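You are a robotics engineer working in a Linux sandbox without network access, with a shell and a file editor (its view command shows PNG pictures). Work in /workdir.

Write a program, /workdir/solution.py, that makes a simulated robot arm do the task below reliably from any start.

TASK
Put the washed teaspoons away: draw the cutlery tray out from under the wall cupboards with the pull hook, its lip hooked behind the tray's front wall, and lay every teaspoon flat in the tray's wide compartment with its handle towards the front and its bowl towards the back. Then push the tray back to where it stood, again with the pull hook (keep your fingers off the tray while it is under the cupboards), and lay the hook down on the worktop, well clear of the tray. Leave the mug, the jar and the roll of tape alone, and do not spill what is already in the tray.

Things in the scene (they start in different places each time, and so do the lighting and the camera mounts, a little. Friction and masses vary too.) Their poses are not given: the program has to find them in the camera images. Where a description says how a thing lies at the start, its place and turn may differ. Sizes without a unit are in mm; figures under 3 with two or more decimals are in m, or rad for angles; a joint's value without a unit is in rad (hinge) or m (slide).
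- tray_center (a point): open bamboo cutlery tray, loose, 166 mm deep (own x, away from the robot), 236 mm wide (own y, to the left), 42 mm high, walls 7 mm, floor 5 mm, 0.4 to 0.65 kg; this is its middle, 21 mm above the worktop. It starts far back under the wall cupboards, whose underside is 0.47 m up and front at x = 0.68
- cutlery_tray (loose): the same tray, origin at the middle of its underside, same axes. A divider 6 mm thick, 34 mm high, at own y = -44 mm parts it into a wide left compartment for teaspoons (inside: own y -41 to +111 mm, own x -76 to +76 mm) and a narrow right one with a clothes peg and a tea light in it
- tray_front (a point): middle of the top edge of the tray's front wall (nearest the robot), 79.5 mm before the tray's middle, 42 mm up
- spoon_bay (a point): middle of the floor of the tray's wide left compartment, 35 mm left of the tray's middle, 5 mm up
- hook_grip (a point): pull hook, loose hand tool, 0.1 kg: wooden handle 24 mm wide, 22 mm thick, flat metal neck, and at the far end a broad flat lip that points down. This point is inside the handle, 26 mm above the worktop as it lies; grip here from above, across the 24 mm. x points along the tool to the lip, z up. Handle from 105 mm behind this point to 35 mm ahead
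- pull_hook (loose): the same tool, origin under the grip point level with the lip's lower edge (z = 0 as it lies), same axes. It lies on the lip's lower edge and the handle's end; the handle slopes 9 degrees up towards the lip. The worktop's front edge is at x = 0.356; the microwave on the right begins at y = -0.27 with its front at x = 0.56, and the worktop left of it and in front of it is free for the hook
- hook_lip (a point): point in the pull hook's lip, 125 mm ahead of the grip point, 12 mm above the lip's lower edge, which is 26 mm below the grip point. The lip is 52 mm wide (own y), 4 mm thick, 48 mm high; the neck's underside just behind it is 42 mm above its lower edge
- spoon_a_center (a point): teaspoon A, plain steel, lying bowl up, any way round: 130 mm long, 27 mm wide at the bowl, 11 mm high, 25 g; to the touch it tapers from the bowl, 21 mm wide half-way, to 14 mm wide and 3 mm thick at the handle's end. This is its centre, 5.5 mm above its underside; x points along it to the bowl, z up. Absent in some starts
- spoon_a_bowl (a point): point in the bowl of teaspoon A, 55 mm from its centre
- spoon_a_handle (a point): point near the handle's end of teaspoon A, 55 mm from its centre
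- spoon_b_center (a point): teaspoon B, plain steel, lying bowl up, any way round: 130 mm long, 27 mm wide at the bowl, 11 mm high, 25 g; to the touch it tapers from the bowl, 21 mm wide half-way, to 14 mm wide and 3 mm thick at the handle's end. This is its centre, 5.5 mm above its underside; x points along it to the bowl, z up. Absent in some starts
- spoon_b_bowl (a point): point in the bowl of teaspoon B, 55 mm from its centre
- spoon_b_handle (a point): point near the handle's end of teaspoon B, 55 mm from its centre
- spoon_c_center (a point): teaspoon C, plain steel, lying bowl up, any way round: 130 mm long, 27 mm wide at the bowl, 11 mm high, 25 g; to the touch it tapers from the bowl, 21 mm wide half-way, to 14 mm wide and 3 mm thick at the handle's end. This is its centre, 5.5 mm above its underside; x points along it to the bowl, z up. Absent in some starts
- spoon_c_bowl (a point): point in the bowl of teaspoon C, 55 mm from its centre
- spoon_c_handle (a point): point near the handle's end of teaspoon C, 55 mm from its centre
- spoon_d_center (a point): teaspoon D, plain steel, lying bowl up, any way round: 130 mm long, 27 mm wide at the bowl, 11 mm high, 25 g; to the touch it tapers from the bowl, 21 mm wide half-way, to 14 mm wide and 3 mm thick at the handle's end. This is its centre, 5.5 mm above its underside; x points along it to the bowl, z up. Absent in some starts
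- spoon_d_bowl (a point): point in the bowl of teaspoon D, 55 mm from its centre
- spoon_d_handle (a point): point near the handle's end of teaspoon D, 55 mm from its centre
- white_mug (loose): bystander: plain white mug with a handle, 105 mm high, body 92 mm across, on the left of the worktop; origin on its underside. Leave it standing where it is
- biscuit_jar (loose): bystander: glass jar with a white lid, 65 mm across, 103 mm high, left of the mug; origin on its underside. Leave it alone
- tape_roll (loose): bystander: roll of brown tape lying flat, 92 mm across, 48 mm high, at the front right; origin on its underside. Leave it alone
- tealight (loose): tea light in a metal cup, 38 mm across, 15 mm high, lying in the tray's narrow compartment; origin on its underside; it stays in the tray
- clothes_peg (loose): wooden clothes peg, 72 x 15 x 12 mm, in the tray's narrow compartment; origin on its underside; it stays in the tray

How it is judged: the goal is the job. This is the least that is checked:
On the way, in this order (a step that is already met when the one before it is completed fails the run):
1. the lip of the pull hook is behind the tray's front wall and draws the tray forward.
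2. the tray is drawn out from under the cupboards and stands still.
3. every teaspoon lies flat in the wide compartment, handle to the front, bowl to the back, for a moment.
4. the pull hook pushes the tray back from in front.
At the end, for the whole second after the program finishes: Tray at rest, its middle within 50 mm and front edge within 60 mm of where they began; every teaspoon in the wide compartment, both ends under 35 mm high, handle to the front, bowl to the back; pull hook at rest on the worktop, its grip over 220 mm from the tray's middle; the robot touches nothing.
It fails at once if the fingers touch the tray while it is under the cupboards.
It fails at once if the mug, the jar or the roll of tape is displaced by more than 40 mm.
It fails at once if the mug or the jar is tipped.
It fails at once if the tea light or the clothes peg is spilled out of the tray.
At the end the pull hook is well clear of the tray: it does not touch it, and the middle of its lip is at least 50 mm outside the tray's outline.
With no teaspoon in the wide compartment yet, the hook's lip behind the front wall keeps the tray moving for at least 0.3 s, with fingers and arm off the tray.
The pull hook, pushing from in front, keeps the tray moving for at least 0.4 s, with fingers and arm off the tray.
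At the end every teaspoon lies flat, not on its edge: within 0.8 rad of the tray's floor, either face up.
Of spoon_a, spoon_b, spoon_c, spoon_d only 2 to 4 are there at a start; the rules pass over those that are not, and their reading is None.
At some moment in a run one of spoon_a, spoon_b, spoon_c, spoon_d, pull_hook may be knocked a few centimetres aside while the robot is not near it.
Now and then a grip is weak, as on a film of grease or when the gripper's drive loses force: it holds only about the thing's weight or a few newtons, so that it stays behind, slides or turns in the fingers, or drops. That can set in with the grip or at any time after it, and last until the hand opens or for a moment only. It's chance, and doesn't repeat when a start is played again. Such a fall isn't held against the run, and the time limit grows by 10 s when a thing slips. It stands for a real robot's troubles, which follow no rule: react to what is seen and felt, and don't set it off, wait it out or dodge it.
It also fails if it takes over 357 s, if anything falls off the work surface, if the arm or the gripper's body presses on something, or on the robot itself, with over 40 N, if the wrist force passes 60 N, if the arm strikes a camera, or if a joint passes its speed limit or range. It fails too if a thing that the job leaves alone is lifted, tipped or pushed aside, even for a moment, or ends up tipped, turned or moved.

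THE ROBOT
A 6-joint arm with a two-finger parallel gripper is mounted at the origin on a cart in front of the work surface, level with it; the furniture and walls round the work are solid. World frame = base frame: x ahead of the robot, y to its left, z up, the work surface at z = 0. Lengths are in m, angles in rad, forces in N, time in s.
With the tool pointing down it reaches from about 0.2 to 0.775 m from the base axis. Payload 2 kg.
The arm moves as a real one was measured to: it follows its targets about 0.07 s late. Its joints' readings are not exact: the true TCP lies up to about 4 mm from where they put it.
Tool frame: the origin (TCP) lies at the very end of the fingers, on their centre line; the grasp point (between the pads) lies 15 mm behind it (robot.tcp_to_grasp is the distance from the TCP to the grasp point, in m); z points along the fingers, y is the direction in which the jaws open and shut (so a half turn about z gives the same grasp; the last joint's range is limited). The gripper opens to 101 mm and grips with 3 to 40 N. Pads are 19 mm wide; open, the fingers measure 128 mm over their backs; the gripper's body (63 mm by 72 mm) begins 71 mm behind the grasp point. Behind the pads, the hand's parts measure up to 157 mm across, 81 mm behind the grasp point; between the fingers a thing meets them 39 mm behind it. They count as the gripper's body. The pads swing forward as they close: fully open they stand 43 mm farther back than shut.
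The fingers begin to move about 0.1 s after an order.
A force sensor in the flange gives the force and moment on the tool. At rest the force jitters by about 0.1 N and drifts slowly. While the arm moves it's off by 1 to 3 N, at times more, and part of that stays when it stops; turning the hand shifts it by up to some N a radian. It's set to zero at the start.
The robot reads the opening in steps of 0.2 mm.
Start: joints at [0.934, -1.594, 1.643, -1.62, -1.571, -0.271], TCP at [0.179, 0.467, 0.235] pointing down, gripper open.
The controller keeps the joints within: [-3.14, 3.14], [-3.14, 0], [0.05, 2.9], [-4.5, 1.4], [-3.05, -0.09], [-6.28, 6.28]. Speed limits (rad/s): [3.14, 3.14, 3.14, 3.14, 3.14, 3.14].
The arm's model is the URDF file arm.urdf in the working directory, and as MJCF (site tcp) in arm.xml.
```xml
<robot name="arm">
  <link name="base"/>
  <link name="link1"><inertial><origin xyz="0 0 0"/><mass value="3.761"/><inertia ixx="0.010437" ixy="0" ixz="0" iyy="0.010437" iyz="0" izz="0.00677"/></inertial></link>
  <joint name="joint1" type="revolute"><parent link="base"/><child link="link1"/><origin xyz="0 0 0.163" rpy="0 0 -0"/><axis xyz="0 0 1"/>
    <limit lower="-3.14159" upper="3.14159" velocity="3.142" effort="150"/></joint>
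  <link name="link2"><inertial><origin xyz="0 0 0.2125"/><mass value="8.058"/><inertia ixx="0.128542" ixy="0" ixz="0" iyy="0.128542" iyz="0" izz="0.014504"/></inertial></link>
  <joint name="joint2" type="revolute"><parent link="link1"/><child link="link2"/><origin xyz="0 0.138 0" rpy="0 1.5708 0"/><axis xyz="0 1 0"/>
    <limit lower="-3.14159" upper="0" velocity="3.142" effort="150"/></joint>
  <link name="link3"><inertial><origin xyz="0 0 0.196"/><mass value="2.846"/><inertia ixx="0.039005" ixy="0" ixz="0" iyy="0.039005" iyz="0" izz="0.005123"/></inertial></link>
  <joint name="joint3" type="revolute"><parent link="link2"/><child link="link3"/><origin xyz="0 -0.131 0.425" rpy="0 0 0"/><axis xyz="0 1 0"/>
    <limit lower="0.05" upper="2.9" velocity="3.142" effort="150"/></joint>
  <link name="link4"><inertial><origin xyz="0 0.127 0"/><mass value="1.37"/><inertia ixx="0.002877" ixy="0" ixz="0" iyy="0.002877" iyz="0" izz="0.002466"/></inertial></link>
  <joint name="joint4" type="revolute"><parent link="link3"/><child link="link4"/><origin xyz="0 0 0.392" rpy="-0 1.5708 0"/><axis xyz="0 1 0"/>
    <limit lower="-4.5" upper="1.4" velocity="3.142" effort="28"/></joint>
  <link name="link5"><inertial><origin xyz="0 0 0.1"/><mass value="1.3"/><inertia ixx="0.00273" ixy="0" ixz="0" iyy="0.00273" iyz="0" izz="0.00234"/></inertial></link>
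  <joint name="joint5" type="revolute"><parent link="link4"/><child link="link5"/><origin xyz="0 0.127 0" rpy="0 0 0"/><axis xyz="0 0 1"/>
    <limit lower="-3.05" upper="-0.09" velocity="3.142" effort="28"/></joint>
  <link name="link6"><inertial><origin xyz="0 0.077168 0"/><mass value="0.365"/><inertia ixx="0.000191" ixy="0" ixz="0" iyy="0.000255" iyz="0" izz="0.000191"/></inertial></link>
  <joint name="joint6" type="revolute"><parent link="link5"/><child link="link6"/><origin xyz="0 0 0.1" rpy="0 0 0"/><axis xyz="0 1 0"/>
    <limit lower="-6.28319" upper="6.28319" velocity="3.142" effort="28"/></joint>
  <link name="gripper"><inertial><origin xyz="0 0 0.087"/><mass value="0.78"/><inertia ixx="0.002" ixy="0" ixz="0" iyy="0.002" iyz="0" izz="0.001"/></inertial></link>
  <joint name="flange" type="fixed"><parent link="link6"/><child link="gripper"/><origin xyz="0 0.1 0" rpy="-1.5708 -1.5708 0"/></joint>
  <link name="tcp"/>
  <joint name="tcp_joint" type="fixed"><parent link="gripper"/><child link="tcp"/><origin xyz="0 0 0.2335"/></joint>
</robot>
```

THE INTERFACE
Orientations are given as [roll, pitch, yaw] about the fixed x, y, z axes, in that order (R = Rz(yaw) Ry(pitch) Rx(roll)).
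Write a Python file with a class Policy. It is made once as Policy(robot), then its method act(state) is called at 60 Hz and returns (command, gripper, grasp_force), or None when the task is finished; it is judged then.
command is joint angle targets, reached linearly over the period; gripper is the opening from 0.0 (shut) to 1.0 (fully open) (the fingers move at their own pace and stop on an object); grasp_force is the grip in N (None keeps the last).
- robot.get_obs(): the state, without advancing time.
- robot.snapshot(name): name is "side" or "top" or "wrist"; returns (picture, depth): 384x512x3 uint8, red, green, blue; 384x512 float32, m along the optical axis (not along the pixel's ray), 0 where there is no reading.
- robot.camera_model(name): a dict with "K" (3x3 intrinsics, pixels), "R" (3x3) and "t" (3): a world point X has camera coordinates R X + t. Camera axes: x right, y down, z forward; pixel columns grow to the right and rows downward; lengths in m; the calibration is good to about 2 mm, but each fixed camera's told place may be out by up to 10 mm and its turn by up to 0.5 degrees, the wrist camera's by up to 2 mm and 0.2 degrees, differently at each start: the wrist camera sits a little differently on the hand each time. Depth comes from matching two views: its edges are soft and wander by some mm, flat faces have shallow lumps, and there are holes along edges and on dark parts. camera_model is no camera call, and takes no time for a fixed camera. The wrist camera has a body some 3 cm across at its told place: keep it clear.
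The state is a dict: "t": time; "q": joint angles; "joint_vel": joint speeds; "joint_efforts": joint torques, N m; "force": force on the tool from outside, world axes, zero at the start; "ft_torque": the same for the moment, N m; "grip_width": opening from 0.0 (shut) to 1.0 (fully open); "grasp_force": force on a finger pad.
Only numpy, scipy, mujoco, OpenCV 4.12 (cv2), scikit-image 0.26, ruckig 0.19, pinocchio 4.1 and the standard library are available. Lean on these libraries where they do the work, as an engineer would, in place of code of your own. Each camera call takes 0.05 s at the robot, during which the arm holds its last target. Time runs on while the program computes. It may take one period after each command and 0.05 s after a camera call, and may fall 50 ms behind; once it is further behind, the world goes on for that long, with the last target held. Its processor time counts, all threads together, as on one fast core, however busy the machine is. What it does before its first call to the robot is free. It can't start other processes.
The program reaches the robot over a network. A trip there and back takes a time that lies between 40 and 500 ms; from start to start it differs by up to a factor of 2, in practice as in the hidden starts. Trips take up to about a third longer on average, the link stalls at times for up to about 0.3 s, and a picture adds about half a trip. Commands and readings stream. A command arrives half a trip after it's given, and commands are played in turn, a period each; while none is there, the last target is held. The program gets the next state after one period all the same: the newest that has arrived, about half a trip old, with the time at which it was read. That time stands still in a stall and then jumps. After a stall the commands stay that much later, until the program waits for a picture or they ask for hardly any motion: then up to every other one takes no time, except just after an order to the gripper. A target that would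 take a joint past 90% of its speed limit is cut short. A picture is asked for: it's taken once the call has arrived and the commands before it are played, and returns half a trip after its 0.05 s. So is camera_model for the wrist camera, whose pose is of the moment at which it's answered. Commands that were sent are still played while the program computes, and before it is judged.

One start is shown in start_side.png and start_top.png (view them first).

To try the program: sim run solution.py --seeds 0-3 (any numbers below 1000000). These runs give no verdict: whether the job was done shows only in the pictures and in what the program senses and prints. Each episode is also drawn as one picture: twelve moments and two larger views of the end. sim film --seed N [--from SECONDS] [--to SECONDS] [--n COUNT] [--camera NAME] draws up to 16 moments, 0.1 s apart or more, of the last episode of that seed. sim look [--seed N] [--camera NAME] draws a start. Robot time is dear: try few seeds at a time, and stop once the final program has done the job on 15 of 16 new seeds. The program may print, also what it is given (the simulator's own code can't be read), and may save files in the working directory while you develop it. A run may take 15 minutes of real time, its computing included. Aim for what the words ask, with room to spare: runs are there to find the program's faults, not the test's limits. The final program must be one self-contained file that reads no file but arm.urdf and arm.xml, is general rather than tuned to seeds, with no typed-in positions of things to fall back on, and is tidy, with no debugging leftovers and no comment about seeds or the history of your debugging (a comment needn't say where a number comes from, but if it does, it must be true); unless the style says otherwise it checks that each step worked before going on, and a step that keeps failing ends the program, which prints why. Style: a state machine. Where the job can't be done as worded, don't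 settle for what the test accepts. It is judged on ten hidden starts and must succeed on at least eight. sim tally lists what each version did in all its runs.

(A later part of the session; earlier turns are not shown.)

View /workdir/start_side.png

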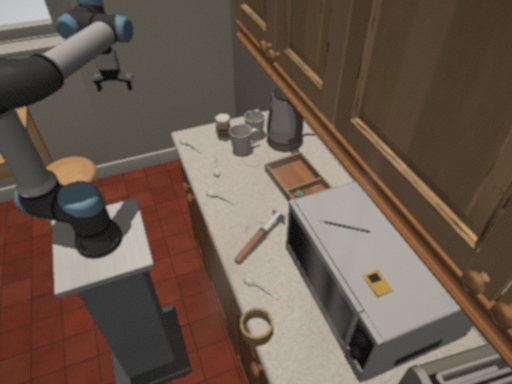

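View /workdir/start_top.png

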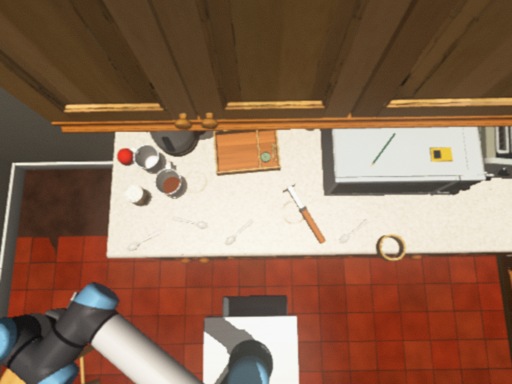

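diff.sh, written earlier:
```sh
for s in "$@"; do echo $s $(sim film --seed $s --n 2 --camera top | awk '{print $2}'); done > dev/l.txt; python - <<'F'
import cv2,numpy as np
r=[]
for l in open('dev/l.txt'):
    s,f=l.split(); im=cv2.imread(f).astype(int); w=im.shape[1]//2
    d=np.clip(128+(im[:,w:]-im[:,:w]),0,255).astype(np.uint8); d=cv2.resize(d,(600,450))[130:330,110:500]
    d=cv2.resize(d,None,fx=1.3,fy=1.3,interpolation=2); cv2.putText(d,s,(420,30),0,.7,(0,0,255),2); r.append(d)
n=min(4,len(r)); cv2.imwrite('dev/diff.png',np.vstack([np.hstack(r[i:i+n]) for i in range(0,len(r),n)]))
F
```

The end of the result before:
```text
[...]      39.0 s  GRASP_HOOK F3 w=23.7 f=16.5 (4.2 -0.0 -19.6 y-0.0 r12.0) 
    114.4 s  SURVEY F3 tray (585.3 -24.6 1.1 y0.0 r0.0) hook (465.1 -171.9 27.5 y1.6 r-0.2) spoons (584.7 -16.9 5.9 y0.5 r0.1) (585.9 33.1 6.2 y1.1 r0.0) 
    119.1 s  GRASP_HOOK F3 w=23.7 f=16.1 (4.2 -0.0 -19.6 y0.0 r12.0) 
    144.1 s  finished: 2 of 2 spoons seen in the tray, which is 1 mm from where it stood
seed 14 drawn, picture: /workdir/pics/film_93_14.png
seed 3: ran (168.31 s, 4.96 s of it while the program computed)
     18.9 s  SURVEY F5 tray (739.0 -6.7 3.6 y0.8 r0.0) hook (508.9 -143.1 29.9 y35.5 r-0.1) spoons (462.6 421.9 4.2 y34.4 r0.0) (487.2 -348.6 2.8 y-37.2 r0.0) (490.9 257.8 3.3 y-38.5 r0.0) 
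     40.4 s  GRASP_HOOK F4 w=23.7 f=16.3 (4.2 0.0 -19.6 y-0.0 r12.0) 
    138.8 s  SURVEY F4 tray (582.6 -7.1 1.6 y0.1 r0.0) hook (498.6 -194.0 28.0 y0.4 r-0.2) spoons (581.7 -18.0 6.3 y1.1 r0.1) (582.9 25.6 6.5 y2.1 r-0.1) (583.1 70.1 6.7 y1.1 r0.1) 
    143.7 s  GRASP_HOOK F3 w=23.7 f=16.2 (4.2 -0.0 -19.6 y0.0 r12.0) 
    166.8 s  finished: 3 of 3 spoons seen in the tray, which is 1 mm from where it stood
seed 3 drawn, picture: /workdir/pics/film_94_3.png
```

```bash
cd /workdir && ls . dev && md5sum solution.py && mkdir -p dev/final && for a in 4000 4002 4004 4006; do sim run solution.py --seeds $a-$((a+1)) > dev/final/$a.log 2>&1 & done; wait; cd /workdir; tail -n 60 dev/final/400[0246].log
```

```text
.:
arm.urdf
arm.xml
data
dbg_tail.py
dev
ed.py
go.sh
inj.py
m.png
off.py
pics
solution.py
start_side.png
start_top.png

dev:
chk.py
dbg_tail.py
diff.png
diff.sh
e0.png
e1.png
ed.py
f_2006.txt
f_2014.txt
f_3000-3003.txt
f_3004-3007.txt
f_3008-3011.txt
f_3012-3015.txt
go.sh
inj.py
l.txt
m.png
m2.png
off.py
probe0.py
probe1.py
probe2.py
probe3.py
t.py
v0.py
v1.py
v2.py
d96b31d52e77d42e647be6ad35944d6e  solution.py
==> dev/final/4000.log <==
seed 4000: ran (152.8 s, 4.83 s of it while the program computed)
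  peaks (forces smoothed over 0.04 s; joint_speed as a share of its limit): {'wrist_N': 6.04, 'joint_speed': 0.56}
  printed:
     69.4 s  GRASP_SPOON failed: the spoon is not where it was expected
    151.4 s  finished: 1 of 2 spoons seen in the tray, which is 1 mm from where it stood
seed 4001: ran (153.72 s, 4.81 s of it while the program computed)
  peaks (forces smoothed over 0.04 s; joint_speed as a share of its limit): {'wrist_N': 7.99, 'joint_speed': 0.6}
  printed:
    152.3 s  finished: 3 of 3 spoons seen in the tray, which is 0 mm from where it stood
seed 4000 drawn, picture: /workdir/pics/film_102_4000.png
seed 4001 drawn, picture: /workdir/pics/film_102_4001.png
2 run

==> dev/final/4002.log <==
seed 4002: ran (142.42 s, 4.03 s of it while the program computed)
  peaks (forces smoothed over 0.04 s; joint_speed as a share of its limit): {'wrist_N': 8.15, 'joint_speed': 0.62}
  printed:
    140.9 s  finished: 2 of 2 spoons seen in the tray, which is 1 mm from where it stood
seed 4003: ran (154.93 s, 5.02 s of it while the program computed)
  peaks (forces smoothed over 0.04 s; joint_speed as a share of its limit): {'wrist_N': 7.58, 'joint_speed': 0.62}
  printed:
    153.5 s  finished: 3 of 3 spoons seen in the tray, which is 1 mm from where it stood
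seed 4002 drawn, picture: /workdir/pics/film_99_4002.png
seed 4003 drawn, picture: /workdir/pics/film_99_4003.png
2 run

==> dev/final/4004.log <==
seed 4004: ran (203.19 s, 6.92 s of it while the program computed)
  peaks (forces smoothed over 0.04 s; joint_speed as a share of its limit): {'wrist_N': 7.85, 'joint_speed': 0.62}
  printed:
    130.6 s  GRASP_SPOON failed: the spoon is not where it was expected
    156.6 s  PUSH_TRAY failed: it slid 8 mm and turned 0 degrees in the fingers
    157.6 s  PARK_HOOK failed: it slid 18 mm and turned 0 degrees in the fingers
    201.7 s  finished: 3 of 4 spoons seen in the tray, which is 2 mm from where it stood
seed 4005: ran (155.42 s, 4.57 s of it while the program computed)
  peaks (forces smoothed over 0.04 s; joint_speed as a share of its limit): {'wrist_N': 5.9, 'joint_speed': 0.63}
  printed:
    154.0 s  finished: 2 of 2 spoons seen in the tray, which is 1 mm from where it stood
seed 4004 drawn, picture: /workdir/pics/film_101_4004.png
seed 4005 drawn, picture: /workdir/pics/film_101_4005.png
2 run

==> dev/final/4006.log <==
seed 4006: ran (142.44 s, 4.09 s of it while the program computed)
  peaks (forces smoothed over 0.04 s; joint_speed as a share of its limit): {'wrist_N': 6.35, 'joint_speed': 0.56}
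  printed:
    141.0 s  finished: 2 of 2 spoons seen in the tray, which is 1 mm from where it stood
seed 4007: ran (185.53 s, 5.89 s of it while the program computed)
  peaks (forces smoothed over 0.04 s; joint_speed as a share of its limit): {'wrist_N': 8.17, 'joint_speed': 0.63}
  printed:
    184.1 s  finished: 3 of 3 spoons seen in the tray, which is 0 mm from where it stood
seed 4006 drawn, picture: /workdir/pics/film_104_4006.png
seed 4007 drawn, picture: /workdir/pics/film_104_4007.png
2 run
```

View /workdir/pics/film_102_4000.png

View /workdir/pics/film_101_4004.png

```bash
cd /workdir && cat dev/diff.sh; cat solution.py
```

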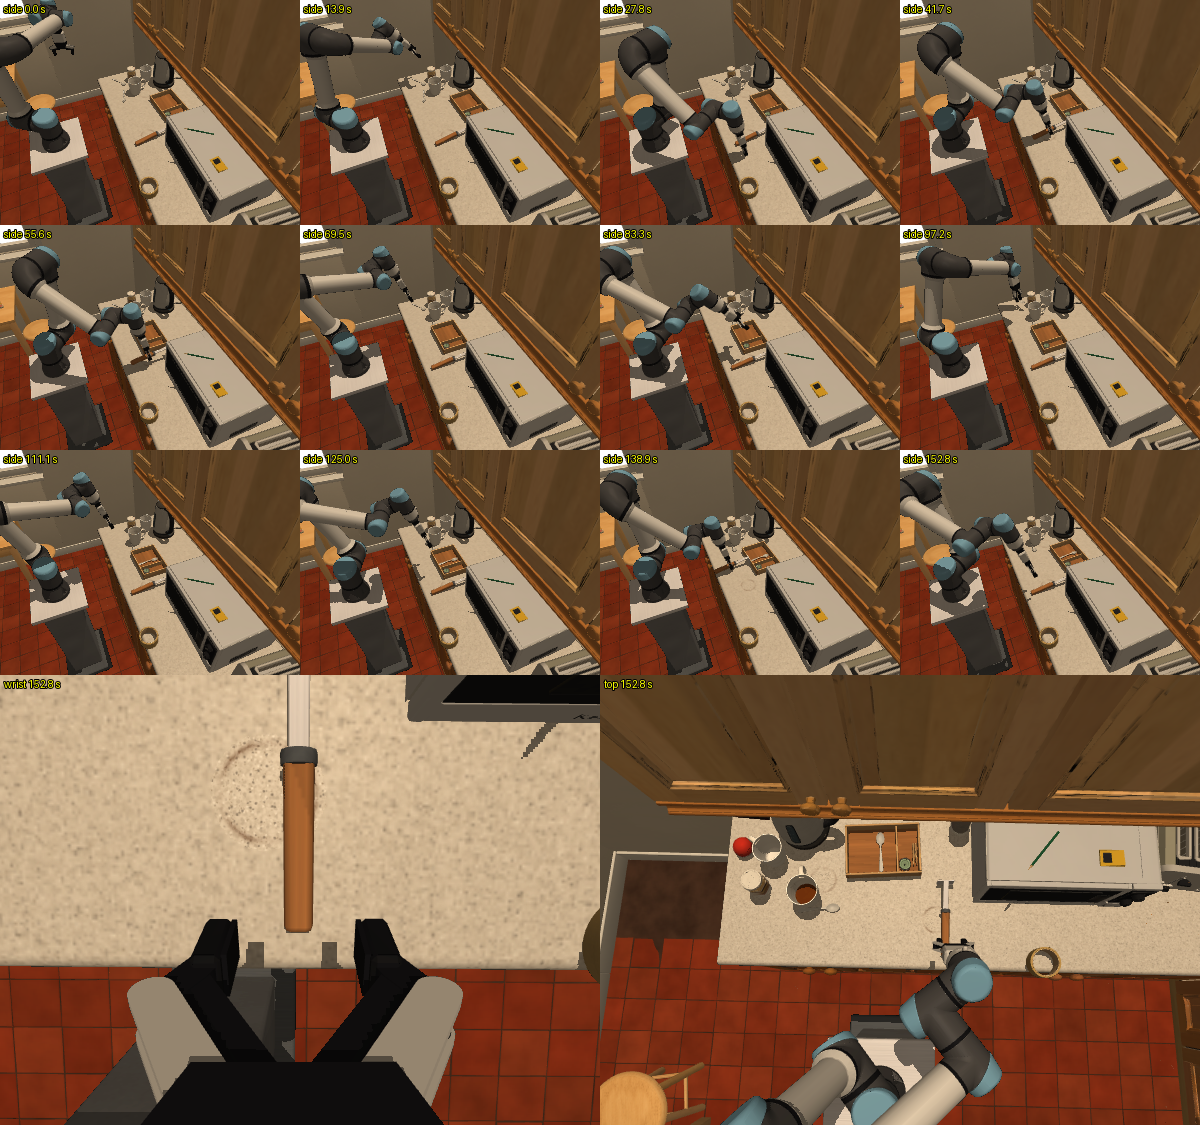

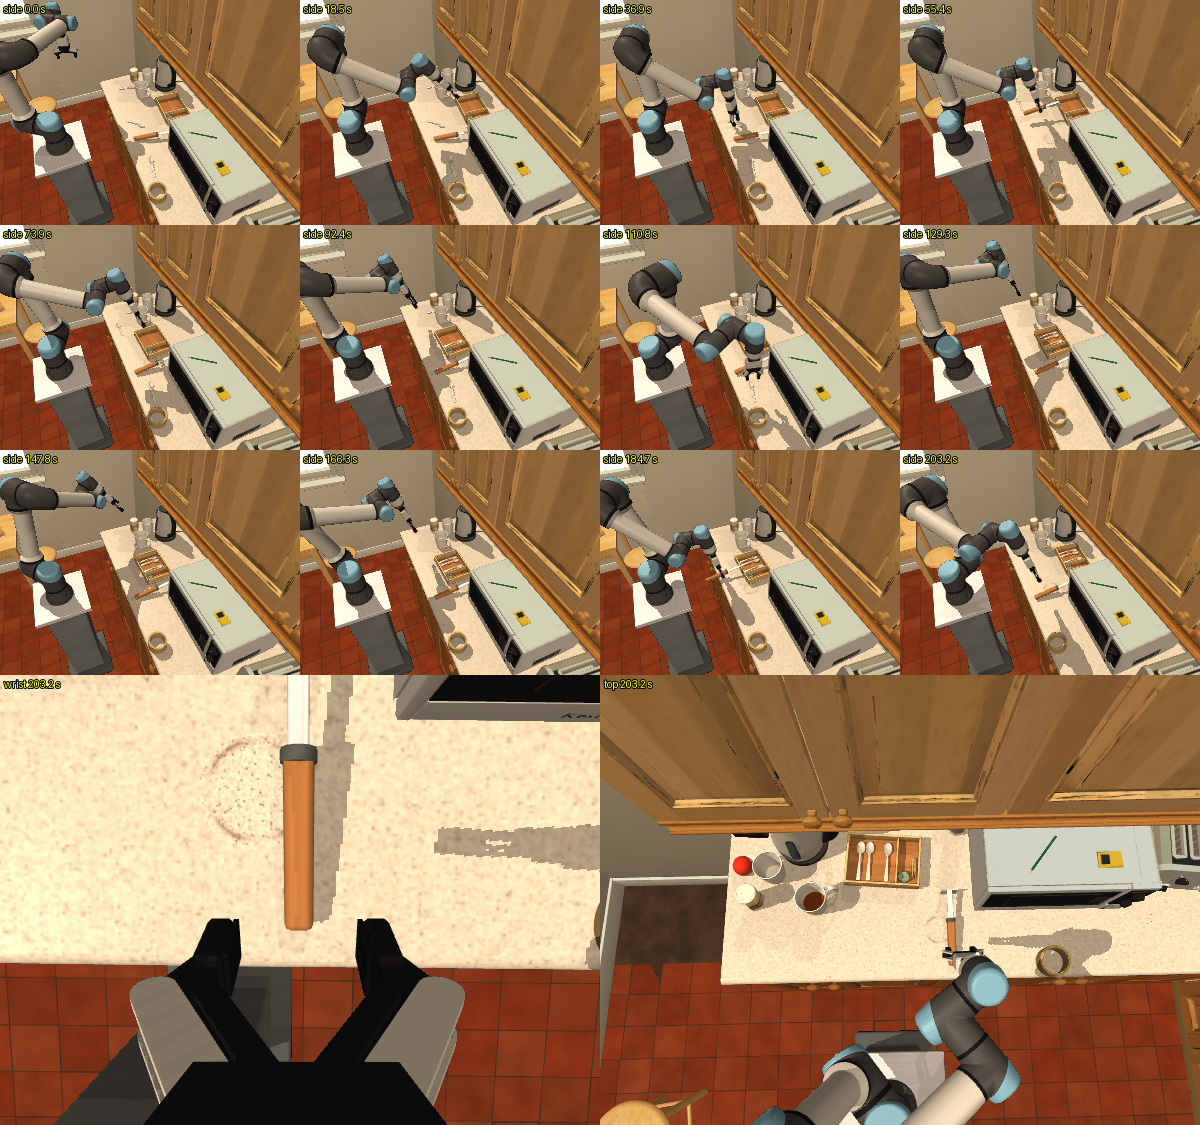

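```text
for s in "$@"; do echo $s $(sim film --seed $s --n 2 --camera top | awk '{print $2}'); done > dev/l.txt; python - <<'F'
import cv2,numpy as np
r=[]
for l in open('dev/l.txt'):
    s,f=l.split(); im=cv2.imread(f).astype(int); w=im.shape[1]//2
    d=np.clip(128+(im[:,w:]-im[:,:w]),0,255).astype(np.uint8); d=cv2.resize(d,(600,450))[130:330,110:500]
    d=cv2.resize(d,None,fx=1.3,fy=1.3,interpolation=2); cv2.putText(d,s,(420,30),0,.7,(0,0,255),2); r.append(d)
n=min(4,len(r)); cv2.imwrite('dev/diff.png',np.vstack([np.hstack(r[i:i+n]) for i in range(0,len(r),n)]))
F
"""Put the teaspoons away in the cutlery tray, which is moved only with the pull hook.

Policy is a state machine. DECIDE picks the next job from what was last seen:

    SURVEY -> FEEL_WORKTOP -> DECIDE
    DECIDE -> GRASP_SPOON -> SET_SPOON_ASIDE -> DECIDE        (a spoon is in the tray's way)
    DECIDE -> INSPECT_LANE -> GRASP_HOOK -> DRAW_TRAY -> PARK_HOOK -> INSPECT_TRAY -> DECIDE
    DECIDE -> GRASP_SPOON -> STOW_SPOON -> INSPECT_TRAY -> DECIDE
    DECIDE -> DRAG_SPOON -> DECIDE                            (no room for the fingers beside it)
    DECIDE -> SURVEY -> DECIDE                                (is any spoon left over?)
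    DECIDE -> GRASP_HOOK -> PUSH_TRAY -> PARK_HOOK -> INSPECT_TRAY -> DECIDE
    DECIDE -> INSPECT_HOOK -> DONE

A state whose check fails raises Setback: what is held is put down and the scene is looked at
afresh. A state that keeps failing ends the program.

Everything is measured with the wrist camera. Poses are 4x4 matrices in the base frame; units
are m, rad, N and s.
"""
from collections import Counter, deque, namedtuple
from enum import Enum, auto
from itertools import product

import cv2
import mujoco
import numpy as np
from scipy.interpolate import CubicSpline
from scipy.optimize import least_squares, linear_sum_assignment
from scipy.spatial import cKDTree
from scipy.spatial.transform import Rotation
from scipy.stats import binned_statistic
from skimage.feature import peak_local_max

# Robot
RATE = 60
MAX_OPENING = 0.101
FINGER_LINK, FINGER_LINK_OFFSET = 0.055, 0.0032
PAD_HALF_WIDTH = 0.0095
SHOULDER, FOLDED_REACH = np.array([0, 0, 0.163]), 0.28      # the wrist comes no nearer
JOINT_SPEED = 2.0
FAST, GENTLE, SLIDE, CREEP = 0.45, 0.18, 0.07, 0.0012
ACCELERATION = 1.2
TRAVEL_HEIGHT = 0.135               # finger tips pass over the mug and the jar
TRAVEL_X = 0.44                     # the hand can turn freely here
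FORCE_LIMIT, TOUCH_FORCE, DRAG_FORCE = 22.0, 2.5, 4.5
LIGHT_GRIP = 8.0                    # lets the hook give way, should it land early
LEAST_ROOM, AMPLE_ROOM = 0.0015, 0.012

# Furniture
WORKTOP_EDGE_X = 0.356
CUPBOARD_X, CUPBOARD_Z = 0.68, 0.47
MICROWAVE_X, MICROWAVE_Y, MICROWAVE_Z = 0.56, -0.27, 0.25
SEARCH_Y = 0.42                     # the survey's views go this far to either side

# Tray, in its own frame
TRAY_HALF = np.array([0.083, 0.118])
TRAY_HEIGHT, TRAY_WALL, TRAY_FLOOR = 0.042, 0.007, 0.005
DIVIDER_Y, DIVIDER_HEIGHT = -0.044, 0.034
BAY_CENTRE, BAY_HALF = np.array([0.0, 0.035]), np.array([0.076, 0.076])
SLOT_MIDDLE, SLOT_SPAN, SLOT_PITCH = 0.0325, 0.088, 0.05    # leaves room for the fingers
TRAY_OUT_X = CUPBOARD_X - TRAY_HALF[0] - 0.014

# Hook, in a frame at its grip point
HOOK_GRIP_Z, HOOK_TAIL, HOOK_LIP_X, HOOK_SLOPE = 0.026, -0.105, 0.125, 0.153
FERRULE = 0.029, 0.039              # the dark band between the handle and the neck
LIP_BEFORE_WALL = -TRAY_HALF[0] - 0.002                    # where on the tray the lip touches
LIP_BEHIND_WALL = -TRAY_HALF[0] + TRAY_WALL + 0.002
LIP_GAP = 0.011
HOOK_LEAN, HOOK_OPENING, HOOK_FORCE = 0.21, 0.052, 18.0
LIP_CARRY_Z, LIP_DRAW_Z, LIP_PUSH_Z = 0.058, 0.019, 0.008   # heights of the lip's lower edge
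STROKE = 0.075                      # shorter than the gap between the fingers and the tray

# Spoon, in a frame under its centre
SPOON_HALF_LENGTH, SPOON_HEIGHT = 0.065, 0.011
SPOON_BALANCE_X, SPOON_LEAN, SPOON_OPENING, SPOON_FORCE = 0.008, 0.15, 0.042, 14.0
SPOON_CARRY_Z, DRAG_LENGTH = 0.062, 0.055

# Plan-view grid
CELL, GRID_ORIGIN, GRID_SHAPE = 0.002, np.array([0.2, -0.8]), (420, 800)

MAX_SETBACKS, MAX_DECISIONS = 4, 25


class Setback(Exception):
    """A step did not work."""


# ---------------------------------------------------------------------------------------------
# Geometry

def pose(x=0.0, y=0.0, z=0.0, yaw=0.0, rise=0.0):
    """A pose whose x axis heads along yaw and climbs by the angle rise."""
    matrix = np.eye(4)
    matrix[:3, :3] = Rotation.from_euler("yz", [-rise, yaw]).as_matrix()
    matrix[:3, 3] = x, y, z
    return matrix


def tool_pose(x, y, z, lean=0.0, flipped=False):
    """A downward tool whose wrist leans towards -x; its camera is at +x unless flipped."""
    down = np.diag([-1.0, 1.0, -1.0, 1.0] if flipped else [1.0, -1.0, -1.0, 1.0])
    return pose(x, y, z, rise=lean) @ down


def yaw_of(frame):
    return np.arctan2(frame[1, 0], frame[0, 0])


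def rise_of(frame):
    return np.arcsin(frame[2, 0])


def wrap(angle):
    return (angle + np.pi) % (2 * np.pi) - np.pi


def raised(frame, dz):
    return pose(z=dz) @ frame


def no_lower_than(frame, z):
    return raised(frame, max(0.0, z - frame[2, 3]))


def apart(a, b):
    """Distance between two poses, seen from above."""
    return np.linalg.norm(a[:2, 3] - b[:2, 3])


def turn_between(a, b):
    return wrap(yaw_of(b) - yaw_of(a))


def blend(a, b, share, turn):
    """The upright pose a share of the way from a to b, with yaw changing by turn in all."""
    place = (1 - share) * a[:3, 3] + share * b[:3, 3]
    return pose(*place, yaw_of(a) + share * turn, (1 - share) * rise_of(a) + share * rise_of(b))


def to_world(frame, points):
    return points @ frame[:3, :3].T + frame[:3, 3]


def to_local(frame, points):
    return (points - frame[:3, 3]) @ frame[:3, :3]


def box_distance(points, centre, half):
    """Signed distance of points from an axis-aligned box."""
    excess = np.abs(points - centre) - half
    return np.linalg.norm(np.maximum(excess, 0), axis=-1) + np.minimum(excess.max(axis=-1), 0)


def block(low, high, step=0.005):
    """Points that fill an axis-aligned box."""
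    axes = [np.linspace(a, b, int(np.ceil((b - a) / step)) + 1) for a, b in zip(low, high)]
    return np.stack(np.meshgrid(*axes), axis=-1).reshape(-1, 3)


# ---------------------------------------------------------------------------------------------
# Shapes

def tray_shape():
    points = block((*-TRAY_HALF, 0.012), (*TRAY_HALF, TRAY_HEIGHT), 0.0035)
    walls = points[box_distance(points[:, :2], 0, TRAY_HALF) >= -TRAY_WALL]
    divider = block((-TRAY_HALF[0], DIVIDER_Y - 0.003, 0.012),
                    (TRAY_HALF[0], DIVIDER_Y + 0.003, DIVIDER_HEIGHT), 0.006)
    return np.vstack([walls, divider])


def hook_shape():
    bar = to_world(pose(rise=HOOK_SLOPE), block((HOOK_TAIL, -0.012, -0.011), (0.12, 0.012, 0.011)))
    return np.vstack([bar, block((0.123, -0.026, -HOOK_GRIP_Z), (0.127, 0.026, 0.022))])


def spoon_shape():
    """The spoon as it is to the touch, which is fuller than it looks."""
    points = block((-SPOON_HALF_LENGTH, -0.01, 0), (SPOON_HALF_LENGTH, 0.01, SPOON_HEIGHT))
    points[:, 1] *= np.interp(points[:, 0], [-0.065, 0, 0.045, 0.065], [0.7, 1.05, 1.35, 0.6])
    points[:, 2] *= np.interp(points[:, 0], [-0.065, -0.01], [0.3, 1.0])
    return points


def furniture_shape():
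    """The near faces of the microwave and of the cupboards, with their knobs and trim."""
    return np.vstack([
        block((MICROWAVE_X - 0.005, -0.8, 0), (MICROWAVE_X, MICROWAVE_Y, MICROWAVE_Z), 0.012),
        block((MICROWAVE_X, MICROWAVE_Y, 0), (0.8, MICROWAVE_Y, MICROWAVE_Z), 0.012),
        block((CUPBOARD_X - 0.02, -0.7, CUPBOARD_Z - 0.08), (CUPBOARD_X, 0.7, CUPBOARD_Z), 0.03),
        block((CUPBOARD_X - 0.045, -0.7, CUPBOARD_Z), (CUPBOARD_X + 0.1, 0.7, 0.65), 0.03)])


TRAY_SHAPE, HOOK_SHAPE, SPOON_SHAPE = tray_shape(), hook_shape(), spoon_shape()


def under_microwave(points):
    """Which points are hidden by the microwave, which has a gap under it."""
    return (points[..., 0] > MICROWAVE_X - 0.008) & (points[..., 1] < MICROWAVE_Y + 0.008)


def hook_top(x):
    """Height of the hook's top along its middle: handle, ferrule, then the lower neck."""
    return HOOK_SLOPE * x + np.select([x < FERRULE[0], x < FERRULE[1]], [0.011, 0.0128], 0.0028)


def spoon_top(x):
    """Height of the spoon along its arched handle and the sides of its bowl."""
    return np.interp(x, [-0.065, -0.04, -0.016, 0.008, 0.021, 0.03, 0.05, 0.065],
                     [0.0035, 0.0069, 0.01, 0.0111, 0.0094, 0.0051, 0.005, 0.0065])


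def in_spoon_bowl(x, y, grow=0.0):
    return np.hypot((x - 0.043) / (0.022 + grow), y / (0.0135 + grow)) < 1


def in_spoon_handle(x, y, grow=0.0):
    half_width = np.interp(x, [-0.06, -0.02, 0], [0.006, 0.005, 0.0035])
    return (x > -SPOON_HALF_LENGTH - grow) & (x < 0.022) & (np.abs(y) < half_width + grow)


def in_spoon(x, y, grow=0.0):
    return in_spoon_bowl(x, y, grow) | in_spoon_handle(x, y, grow)


def tip_setback(opening):
    """How far behind the TCP the finger tips stand at an opening."""
    shut, opened = FINGER_LINK_OFFSET, FINGER_LINK_OFFSET + opening / 2
    return np.sqrt(FINGER_LINK ** 2 - shut ** 2) - np.sqrt(FINGER_LINK ** 2 - opened ** 2)


def wrist_of(tool):
    return to_world(tool, np.array([0, 0, -0.335]))


def clear_of_cupboards(tool):
    """A tool pose, drawn back if need be so that the wrist may rise past the cupboards."""
    return pose(min(0.0, CUPBOARD_X - 0.125 - wrist_of(tool)[0])) @ tool


def hand_clearance(tool, opening, obstacles):
    """Least distance of obstacle points from the hand, its camera and the wrist."""
    jaw = opening / 2
    parts = [  # middle x, half x, half y, and from where to where behind the TCP
        (0, PAD_HALF_WIDTH, jaw + 0.0135, 0.002, 0.036),
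        (0, PAD_HALF_WIDTH, jaw + 0.018, 0.036, 0.048),
        (0, 0.012, jaw + 0.028, 0.048, 0.1),
        (0, 0.036, 0.038, 0.086, 0.22),
        (0.085, 0.03, 0.022, 0.152, 0.2),
        (0, 0.043, 0.043, 0.22, 0.39)]
    local = to_local(tool, obstacles)
    local = local[np.hypot(local[:, 0], local[:, 1]) < 0.15]
    return min(box_distance(local, (x, 0, -(a + b) / 2), (hx, hy, (b - a) / 2)).min(initial=0.03)
               for x, hx, hy, a, b in parts)


# ---------------------------------------------------------------------------------------------
# Perception

class Scan:
    """Points from one or more views; z is the height over the worktop."""

    def __init__(self, points, wooden, ground):
        self.points, self.wooden, self.ground = points, wooden, ground

    @classmethod
    def from_view(cls, points, blueness):
        """Level a view on the worktop, and tell wood by its colour against the worktop's."""
        bare = np.flatnonzero((np.abs(points[:, 2]) < 0.01) & (blueness > 0.62)
                              & (points[:, 0] > WORKTOP_EDGE_X + 0.01))[::7]
        if len(bare) < 200:
            raise Setback("the worktop is not in view")
        basis = np.c_[points[:, :2], np.ones(len(points))]
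        plane = np.array([0, 0, np.median(points[bare, 2])])
        for tolerance in (0.003, 0.002, 0.0015):
            inliers = bare[np.abs(points[bare, 2] - basis[bare] @ plane) < tolerance]
            plane = np.linalg.lstsq(basis[inliers], points[inliers, 2], rcond=None)[0]
        ground = basis @ plane
        wooden = blueness < 0.78 * np.median(blueness[inliers])
        levelled = np.c_[points[:, :2], points[:, 2] - ground]
        above = (levelled[:, 2] > 0.0024) & on_grid(points)
        return cls(levelled[above], wooden[above], ground[above])

    @classmethod
    def merged(cls, scans):
        return cls(*map(np.concatenate, zip(*((s.points, s.wooden, s.ground) for s in scans))))

    def grounded(self, frame):
        """Turn a pose over the worktop into one in which the arm's readings apply."""
        near = np.linalg.norm(self.points[:, :2] - frame[:2, 3], axis=1) < 0.09
        return raised(frame, np.median(self.ground[near] if near.any() else self.ground))


def cells_of(points):
    return tuple(np.rint((points[:, :2] - GRID_ORIGIN) / CELL).astype(int).T)


def on_grid(points):
    rows, columns = cells_of(points)
    return (rows >= 0) & (rows < GRID_SHAPE[0]) & (columns >= 0) & (columns < GRID_SHAPE[1])


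def plan_view(points):
    grid = np.zeros(GRID_SHAPE, np.uint8)
    grid[cells_of(points)] = 1
    return grid


def disc(diameter):
    return cv2.getStructuringElement(cv2.MORPH_ELLIPSE, (round(diameter / CELL) | 1,) * 2)


def thinned(points, step):
    return points[np.unique(np.rint(points / step) @ [1e6, 1e3, 1], return_index=True)[1]]


def match_template(grid, template, radius, yaws, threshold):
    """Poses at which the weights template(x, y) score well on a plan view, best first."""
    reach = round(radius / CELL)
    column, row, width, height = cv2.boundingRect(np.uint8(grid >= 1))
    top, left = max(row - reach, 0), max(column - reach, 0)
    patch = grid[top:row + height + reach, left:column + width + reach].astype(np.float32)
    x, y = np.mgrid[-reach:reach + 1, -reach:reach + 1] * CELL
    kernels = (template(x * np.cos(a) + y * np.sin(a), y * np.cos(a) - x * np.sin(a)) for a in yaws)
    scores = np.array([cv2.filter2D(patch, -1, kernel, borderType=cv2.BORDER_CONSTANT)
                       for kernel in kernels])
    peaks = peak_local_max(scores.max(axis=0), min_distance=2, threshold_abs=threshold,
                           exclude_border=False, num_peaks=30)
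    return [pose(*(GRID_ORIGIN + CELL * np.array([top + i, left + j])),
                 yaw=yaws[scores[:, i, j].argmax()]) for i, j in peaks]


def rim_distance(xy):
    return box_distance(xy, 0, TRAY_HALF - TRAY_WALL / 2)


def find_tray(scan):
    """Fit the tray's rim to the wooden points at its height."""
    def template(x, y):
        rim = np.abs(rim_distance(np.stack([x, y], axis=-1))) < 0.002
        return rim / rim.sum()

    def misfit(place, points):
        return rim_distance(to_local(pose(*place[:2], yaw=place[2]), points)[:, :2])

    rim = scan.points[scan.wooden & (np.abs(scan.points[:, 2] - TRAY_HEIGHT - 0.001) < 0.005)]
    grid = cv2.dilate(plan_view(rim), disc(0.006))
    matches = match_template(grid, template, 0.15, np.linspace(-0.6, 0.6, 25), 0.35)
    if not matches:
        return None
    guess = [*matches[0][:2, 3], yaw_of(matches[0])]
    rim = thinned(rim[np.abs(misfit(guess, rim)) < 0.012] * [1, 1, 0], CELL)
    x, y, yaw = least_squares(misfit, guess, args=(rim,), loss="soft_l1", f_scale=0.003).x
    return scan.grounded(pose(x, y, yaw=yaw))


def side_profile(local, reach):
    """The top of some points, as x and z in steps along x."""
    edges = np.arange(-reach, reach, 0.003)
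    top = binned_statistic(local[:, 0], local[:, 2], bins=edges,
                           statistic=lambda z: np.sort(z)[len(z) * 4 // 5] if len(z) > 3 else np.nan)[0]
    seen = np.isfinite(top)
    return edges[:-1][seen] + 0.0015, top[seen]
< truncated lines 372-1157 >
...nts[points[:, 2] > 0.018], self.held)[1], most_slide, most_turn)

    def check_held_spoon(self):
        points, blueness = yield from self.arm.view()
        steel = points[(blueness > 0.62) & (points[:, 2] > self.tray[2, 3] + TRAY_HEIGHT + 0.006)]
        steel = steel[~under_microwave(steel)]
        self.update_hold(fit_held_spoon(steel, self.held, self.arm.camera), 0.015, 0.2)

    def bring_hook(self, goal):
        """Carry the hook to a pose, or to just above it.

        It stays low where the way is free, so that it has not far to fall.
        """
        route = self.low_route(goal)
        if route is None:
            route = [raised(hook, self.tray[2, 3] + LIP_CARRY_Z - to_world(hook, HOOK_SHAPE)[:, 2].min())
                     for hook in (self.held, goal)]
        for waypoint in route:
            yield from self.carry(waypoint)

    def approach_tray(self, height):
        """Lift the hook off the worktop, and bring its lip just before the tray's front wall."""
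        yield from self.carry(raised(self.held, height))
        yield from self.check_held_hook()
        goal = self.tray @ hook_on_tray(LIP_BEFORE_WALL - LIP_GAP, height)
        yield from self.bring_hook(goal)
        yield from self.check_held_hook()
        yield from self.carry(goal, SLIDE)

    def slide_tray(self, goal, contact):
        """Move the tray with the hook in short strokes, checking the hold after each."""
        start = self.tray
        yield from self.carry(start @ contact, SLIDE)
        strokes = int(np.ceil(apart(start, goal) / STROKE))
        for share in np.linspace(0, 1, strokes + 1)[1:]:
            tray = blend(start, goal, share, turn_between(start, goal))
            yield from self.carry(tray @ contact, SLIDE)
            self.spoons = [tray @ np.linalg.inv(self.tray) @ spoon if self.is_on_tray(spoon) else spoon
                           for spoon in self.spoons]
            self.tray = tray
            yield from self.check_held_hook()

    def reach(self, grasp):
        self.arm.opening = grasp.opening
        yield from self.arm.move(backed_off(grasp.tool))
        yield from self.arm.open(grasp.opening)
        yield from self.arm.move(grasp.tool, 1.5 * SLIDE)

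    def release(self, opening):
        yield from self.arm.wait(0.15)
        yield from self.arm.open(opening)
        yield from self.arm.move(backed_off(self.arm.tool), GENTLE)

    # States

    def survey(self):
        """Look over the whole worktop for the tray, the hook and the spoons."""
        views = [survey_pose(y) for y in np.linspace(SEARCH_Y, -SEARCH_Y, 5)]
        views += [tool_pose(0.55, y, 0.2, 0.7) for y in np.linspace(MICROWAVE_Y + 0.15, SEARCH_Y, 3)]
        if self.arm.tool[1, 3] < 0:
            views = views[4::-1] + views[:4:-1]
        scans = []
        for view in views:
            yield from self.arm.travel(view)
            yield from self.arm.open(MAX_OPENING)
            scans.append((yield from self.scan()))
        tray = find_tray(Scan.merged(scans)) if self.tray is None else self.tray
        if tray is None:
            raise Setback("the tray is not to be seen")
        scans.append((yield from self.scan_tray(tray)))
        scan = Scan.merged(scans)
        hook = find_hook(scan, self.tray)
        if hook is None:
            raise Setback("the hook is not to be seen lying upright")
        self.hook = hook
        if self.fixtures is None:
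            self.note_start(scan)
        self.spoons = find_spoons(scan, self.tray, self.hook, self.bystanders)
        self.spoon_count = max(self.spoon_count, len(self.spoons))
        if not self.spoons:
            raise Setback("no spoon is to be seen")
        self.surveyed = True
        return State.FEEL_WORKTOP if not self.calibrated else State.DECIDE

    def note_start(self, scan):
        """Remember the tray's place and what else stands about; choose where to draw it to."""
        self.tray_home = self.tray
        tall = scan.points[scan.points[:, 2] > 0.018]
        tall = tall[box_distance(to_local(self.tray, tall)[:, :2], 0, TRAY_HALF) > 0.015]
        # The margin is wide because the hook may have been knocked between two views.
        near_hook = box_distance(to_local(self.hook, tall)[:, :2], (0.01, 0), (0.12, 0.03)) < 0.11
        tall = thinned(tall[~near_hook | (tall[:, 2] > 0.058)], 0.005)
        tall = tall[cKDTree(tall).query_ball_point(tall, 0.01, return_length=True) > 5]
        self.tray_out = drawn_place(self.tray, tall[tall[:, 2] < 0.07])
        self.bystanders = cv2.dilate(plan_view(tall), disc(0.012))
        self.fixtures = np.vstack([tall, furniture_shape()])

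    def feel_worktop(self):
        """Touch the worktop once, as the camera alone gives its height too roughly for a spoon."""
        place = pose(*self.free_place([0.0])[:2, 3])
        tool = tool_pose(0, 0, PAD_HALF_WIDTH * np.sin(SPOON_LEAN), SPOON_LEAN)
        self.arm.opening = 0.0
        yield from self.arm.travel(viewpoint(place @ tool))
        points, _ = yield from self.arm.view()
        near = np.linalg.norm(points[:, :2] - place[:2, 3], axis=1) < 0.04
        expected = raised(place @ tool, np.median(points[near, 2]))
        yield from self.arm.move(raised(expected, 0.007), GENTLE)
        yield from self.arm.touch_down(0.015, TOUCH_FORCE)
        error = self.arm.tool[2, 3] - expected[2, 3]
        self.arm.mount = pose(z=-error) @ self.arm.mount
        self.tray, self.tray_home, self.tray_out = (
            raised(tray, error) for tray in (self.tray, self.tray_home, self.tray_out))
        self.calibrated = True
        return State.DECIDE

    def decide(self):
        """Choose the next job from what was last seen."""
        yield
        loose = [spoon for spoon in self.spoons if not self.is_stowed(spoon)]
        if loose and self.tray_is_out():
            if self.hook_bars_tray():
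                self.job = State.PARK_HOOK
                return State.GRASP_HOOK
            return self.choose_spoon(loose, State.STOW_SPOON)
        if loose and self.spoons_in_lane():
            return self.choose_spoon(self.spoons_in_lane(), State.SET_SPOON_ASIDE)
        if loose:
            return State.INSPECT_LANE
        if not self.surveyed:
            return State.SURVEY
        if not self.tray_is_home():
            self.job = State.PUSH_TRAY
        elif not lies_clear(self.hook, self.tray):
            self.job = State.PARK_HOOK
        else:
            return State.INSPECT_HOOK
        return State.GRASP_HOOK

    def choose_spoon(self, spoons, job):
        """Go for the nearest spoon that can be grasped, or else make room around one."""
        for plan, state in ((self.plan_spoon_grasp, State.GRASP_SPOON), (self.plan_drag, State.DRAG_SPOON)):
            for spoon in sorted(spoons, key=lambda spoon: apart(spoon, self.tray)):
                if plan(spoon) is not None:
                    self.spoon, self.job = spoon, job
                    return state
        if self.job is not State.PARK_HOOK and min(apart(s, self.hook) for s in spoons) < 0.15:
            self.job = State.PARK_HOOK
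            return State.GRASP_HOOK
        raise Setback("there is no room for the fingers beside a spoon")

    def inspect_lane(self):
        """Make sure that no spoon has come to lie in the tray's way."""
        self.arm.opening = MAX_OPENING
        yield from self.arm.travel(survey_pose(self.tray_out[1, 3]))
        self.update_spoons(self.spoons_in((yield from self.scan())))
        self.job = State.DRAW_TRAY
        return State.DECIDE if self.spoons_in_lane() else State.GRASP_HOOK

    def grasp_hook(self):
        """Find the hook from close by and grip its handle."""
        for _ in range(3):
            expected = self.hook
            yield from self.look_for_hook()
            if apart(self.hook, expected) < 0.02:
                break
        grasp = self.plan_hook_grasp()
        if grasp is None:
            raise Setback("there is no room for the fingers beside the hook's handle")
        yield from self.reach(grasp)
        yield from self.arm.grip(HOOK_FORCE, 0.02, 0.03)
        self.in_hand = np.linalg.inv(grasp.tool) @ self.hook
        if not grasp.handy:
            self.job = State.PARK_HOOK
        return self.job

    def draw_tray(self):
        """Bring the lip over the front wall, lower it behind the wall and pull."""
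        yield from self.approach_tray(LIP_DRAW_Z)
        yield from self.carry(self.tray @ hook_on_tray(LIP_BEFORE_WALL - LIP_GAP, LIP_CARRY_Z))
        yield from self.check_held_hook()
        yield from self.carry(self.tray @ hook_on_tray(LIP_BEHIND_WALL + LIP_GAP, LIP_CARRY_Z))
        yield from self.check_held_hook()
        yield from self.carry(self.tray @ hook_on_tray(LIP_BEHIND_WALL + LIP_GAP, LIP_DRAW_Z), SLIDE)
        yield from self.slide_tray(self.tray_out, hook_on_tray(LIP_BEHIND_WALL, LIP_DRAW_Z))
        yield from self.carry(self.held @ pose(LIP_GAP))
        return State.PARK_HOOK

    def push_tray(self):
        """Set the lip against the outside of the front wall and push."""
        yield from self.approach_tray(LIP_PUSH_Z)
        yield from self.slide_tray(self.tray_home, hook_on_tray(LIP_BEFORE_WALL, LIP_PUSH_Z))
        yield from self.carry(self.held @ pose(-2 * LIP_GAP))
        return State.PARK_HOOK

    def park_hook(self):
        """Lay the hook down beside the tray's lane and see that it lies there."""
        place = self.parking_place()
        yield from self.bring_hook(raised(place, LIP_DRAW_Z))
        yield from self.check_held_hook(np.inf, np.inf)
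        yield from self.carry(raised(place, LIP_DRAW_Z))
        self.arm.grip_force = LIGHT_GRIP
        yield from self.carry(raised(place, 0.002), SLIDE)
        yield from self.release(self.arm.width + 0.014)
        self.hook = place
        yield from self.look_for_hook()
        return State.INSPECT_TRAY

    def grasp_spoon(self):
        """Grip the chosen spoon; one that lies under or against something is slid clear."""
        grasp = yield from self.aim_at_spoon(self.plan_spoon_grasp)
        if grasp is None:
            return State.DECIDE
        yield from self.reach(grasp)
        self.surveyed = False
        yield from self.arm.grip(SPOON_FORCE, 0.008, 0.03)
        self.in_hand = np.linalg.inv(grasp.tool) @ self.spoon
        self.spoons = [other for other in self.spoons if other is not self.spoon]
        shift = self.way_out(self.spoon, grasp)
        if shift is not None:
            yield from self.arm.move(raised(shift @ grasp.tool, 0.001), SLIDE)
        return self.job if grasp.handy else State.SET_SPOON_ASIDE

    def drag_spoon(self):
        """Press lightly on a spoon that lies against something, and slide it into the open."""
        drag = yield from self.aim_at_spoon(self.plan_drag)
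        if drag is None:
            return State.DECIDE
        yield from self.reach(drag._replace(tool=raised(drag.tool, 0.004)))
        yield from self.arm.touch_down(0.014, DRAG_FORCE)
        yield from self.arm.drag(drag.shift)
        yield from self.arm.move(backed_off(self.arm.tool), GENTLE)
        self.arm.opening = SPOON_OPENING
        yield from self.arm.move(viewpoint(pose(*drag.shift) @ drag.tool))
        if apart((yield from self.look_for_spoon(self.spoon)), self.spoon) < 0.01:
            raise Setback("the spoon did not come along")
        return State.DECIDE

    def stow_spoon(self):
        """Line the spoon up in front of the tray, bring it in low and lay it down."""
        slot = self.free_slot()
        above = raised(slot, SPOON_CARRY_Z - TRAY_FLOOR)
        staging = self.tool_for(above @ pose(TRAVEL_X - slot[0, 3]))
        yield from self.arm.rise()
        yield from self.check_held_spoon()
        yield from self.arm.travel(staging)
        yield from self.carry(above, FAST)
        yield from self.check_held_spoon()
        opening = self.arm.width + 0.006
        others = np.vstack([np.empty((0, 3)), *self.spoon_points()])
        walls = to_world(self.tray, TRAY_SHAPE)
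        for height in np.arange(0.002, 0.04, 0.002):
            tool = self.tool_for(raised(slot, height))
            lowest = tool[2, 3] - PAD_HALF_WIDTH * abs(tool[2, 0]) + tip_setback(self.arm.width)
            if (lowest > slot[2, 3] + 0.002
                    and hand_clearance(tool, opening, np.vstack([others, walls])) > LEAST_ROOM):
                break
        else:
            raise Setback("there is no room for the hand in the compartment")
        yield from self.carry(above)
        yield from self.arm.move(tool, 1.5 * SLIDE)
        yield from self.release(opening)
        return State.INSPECT_TRAY

    def set_spoon_aside(self):
        """Lay the held spoon on a free part of the worktop and see that it lies there."""
        place = self.free_place([yaw_of(self.held), 0.0, np.pi / 2, -np.pi / 2])
        tool = self.tool_for(raised(place, 0.004))
        yield from self.arm.travel(viewpoint(tool))
        yield from self.arm.move(backed_off(tool))
        yield from self.arm.move(tool, SLIDE)
        yield from self.release(SPOON_OPENING)
        self.spoons.append(place)
        yield from self.arm.move(viewpoint(tool))
        yield from self.look_for_spoon(place)
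        return State.DECIDE

    def inspect_tray(self):
        """See where the tray stands and what lies in it, and judge the last job by that."""
        before = sum(map(self.is_stowed, self.spoons))
        self.spoons = [spoon for spoon in self.spoons if not self.is_on_tray(spoon)]
        seen = self.spoons_in((yield from self.scan_tray(self.tray)))
        self.update_spoons([spoon for spoon in seen if not self.is_on_tray(spoon)])
        self.spoons += filter(self.is_on_tray, seen)
        if self.job is State.DRAW_TRAY and not self.tray_is_out():
            raise Setback("the tray is not out from under the cupboards")
        if self.job is State.PUSH_TRAY and not self.tray_is_home():
            raise Setback("the tray is not back where it stood")
        if self.job is State.STOW_SPOON and sum(map(self.is_stowed, self.spoons)) <= before:
            raise Setback("the spoon does not lie properly in the compartment")
        return State.DECIDE

    def inspect_hook(self):
        """Last of all, see that the hook still lies clear of the tray."""
        yield from self.look_for_hook()
        if not lies_clear(self.hook, self.tray):
            return State.DECIDE
        self.say(f"finished: {len(self.spoons)} of {self.spoon_count} spoons seen in the tray, "
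                 f"which is {apart(self.tray, self.tray_home) * 1000:.0f} mm from where it stood")
        return State.DONE

    def let_go(self):
        """Empty the hand where it is, and start afresh."""
        yield from self.arm.open(max(self.arm.width + 0.008, 0.03))
        if self.arm.tool[2, 3] < TRAVEL_HEIGHT - 0.05:
            yield from self.arm.move(backed_off(self.arm.tool), GENTLE)
        return State.SURVEY
```

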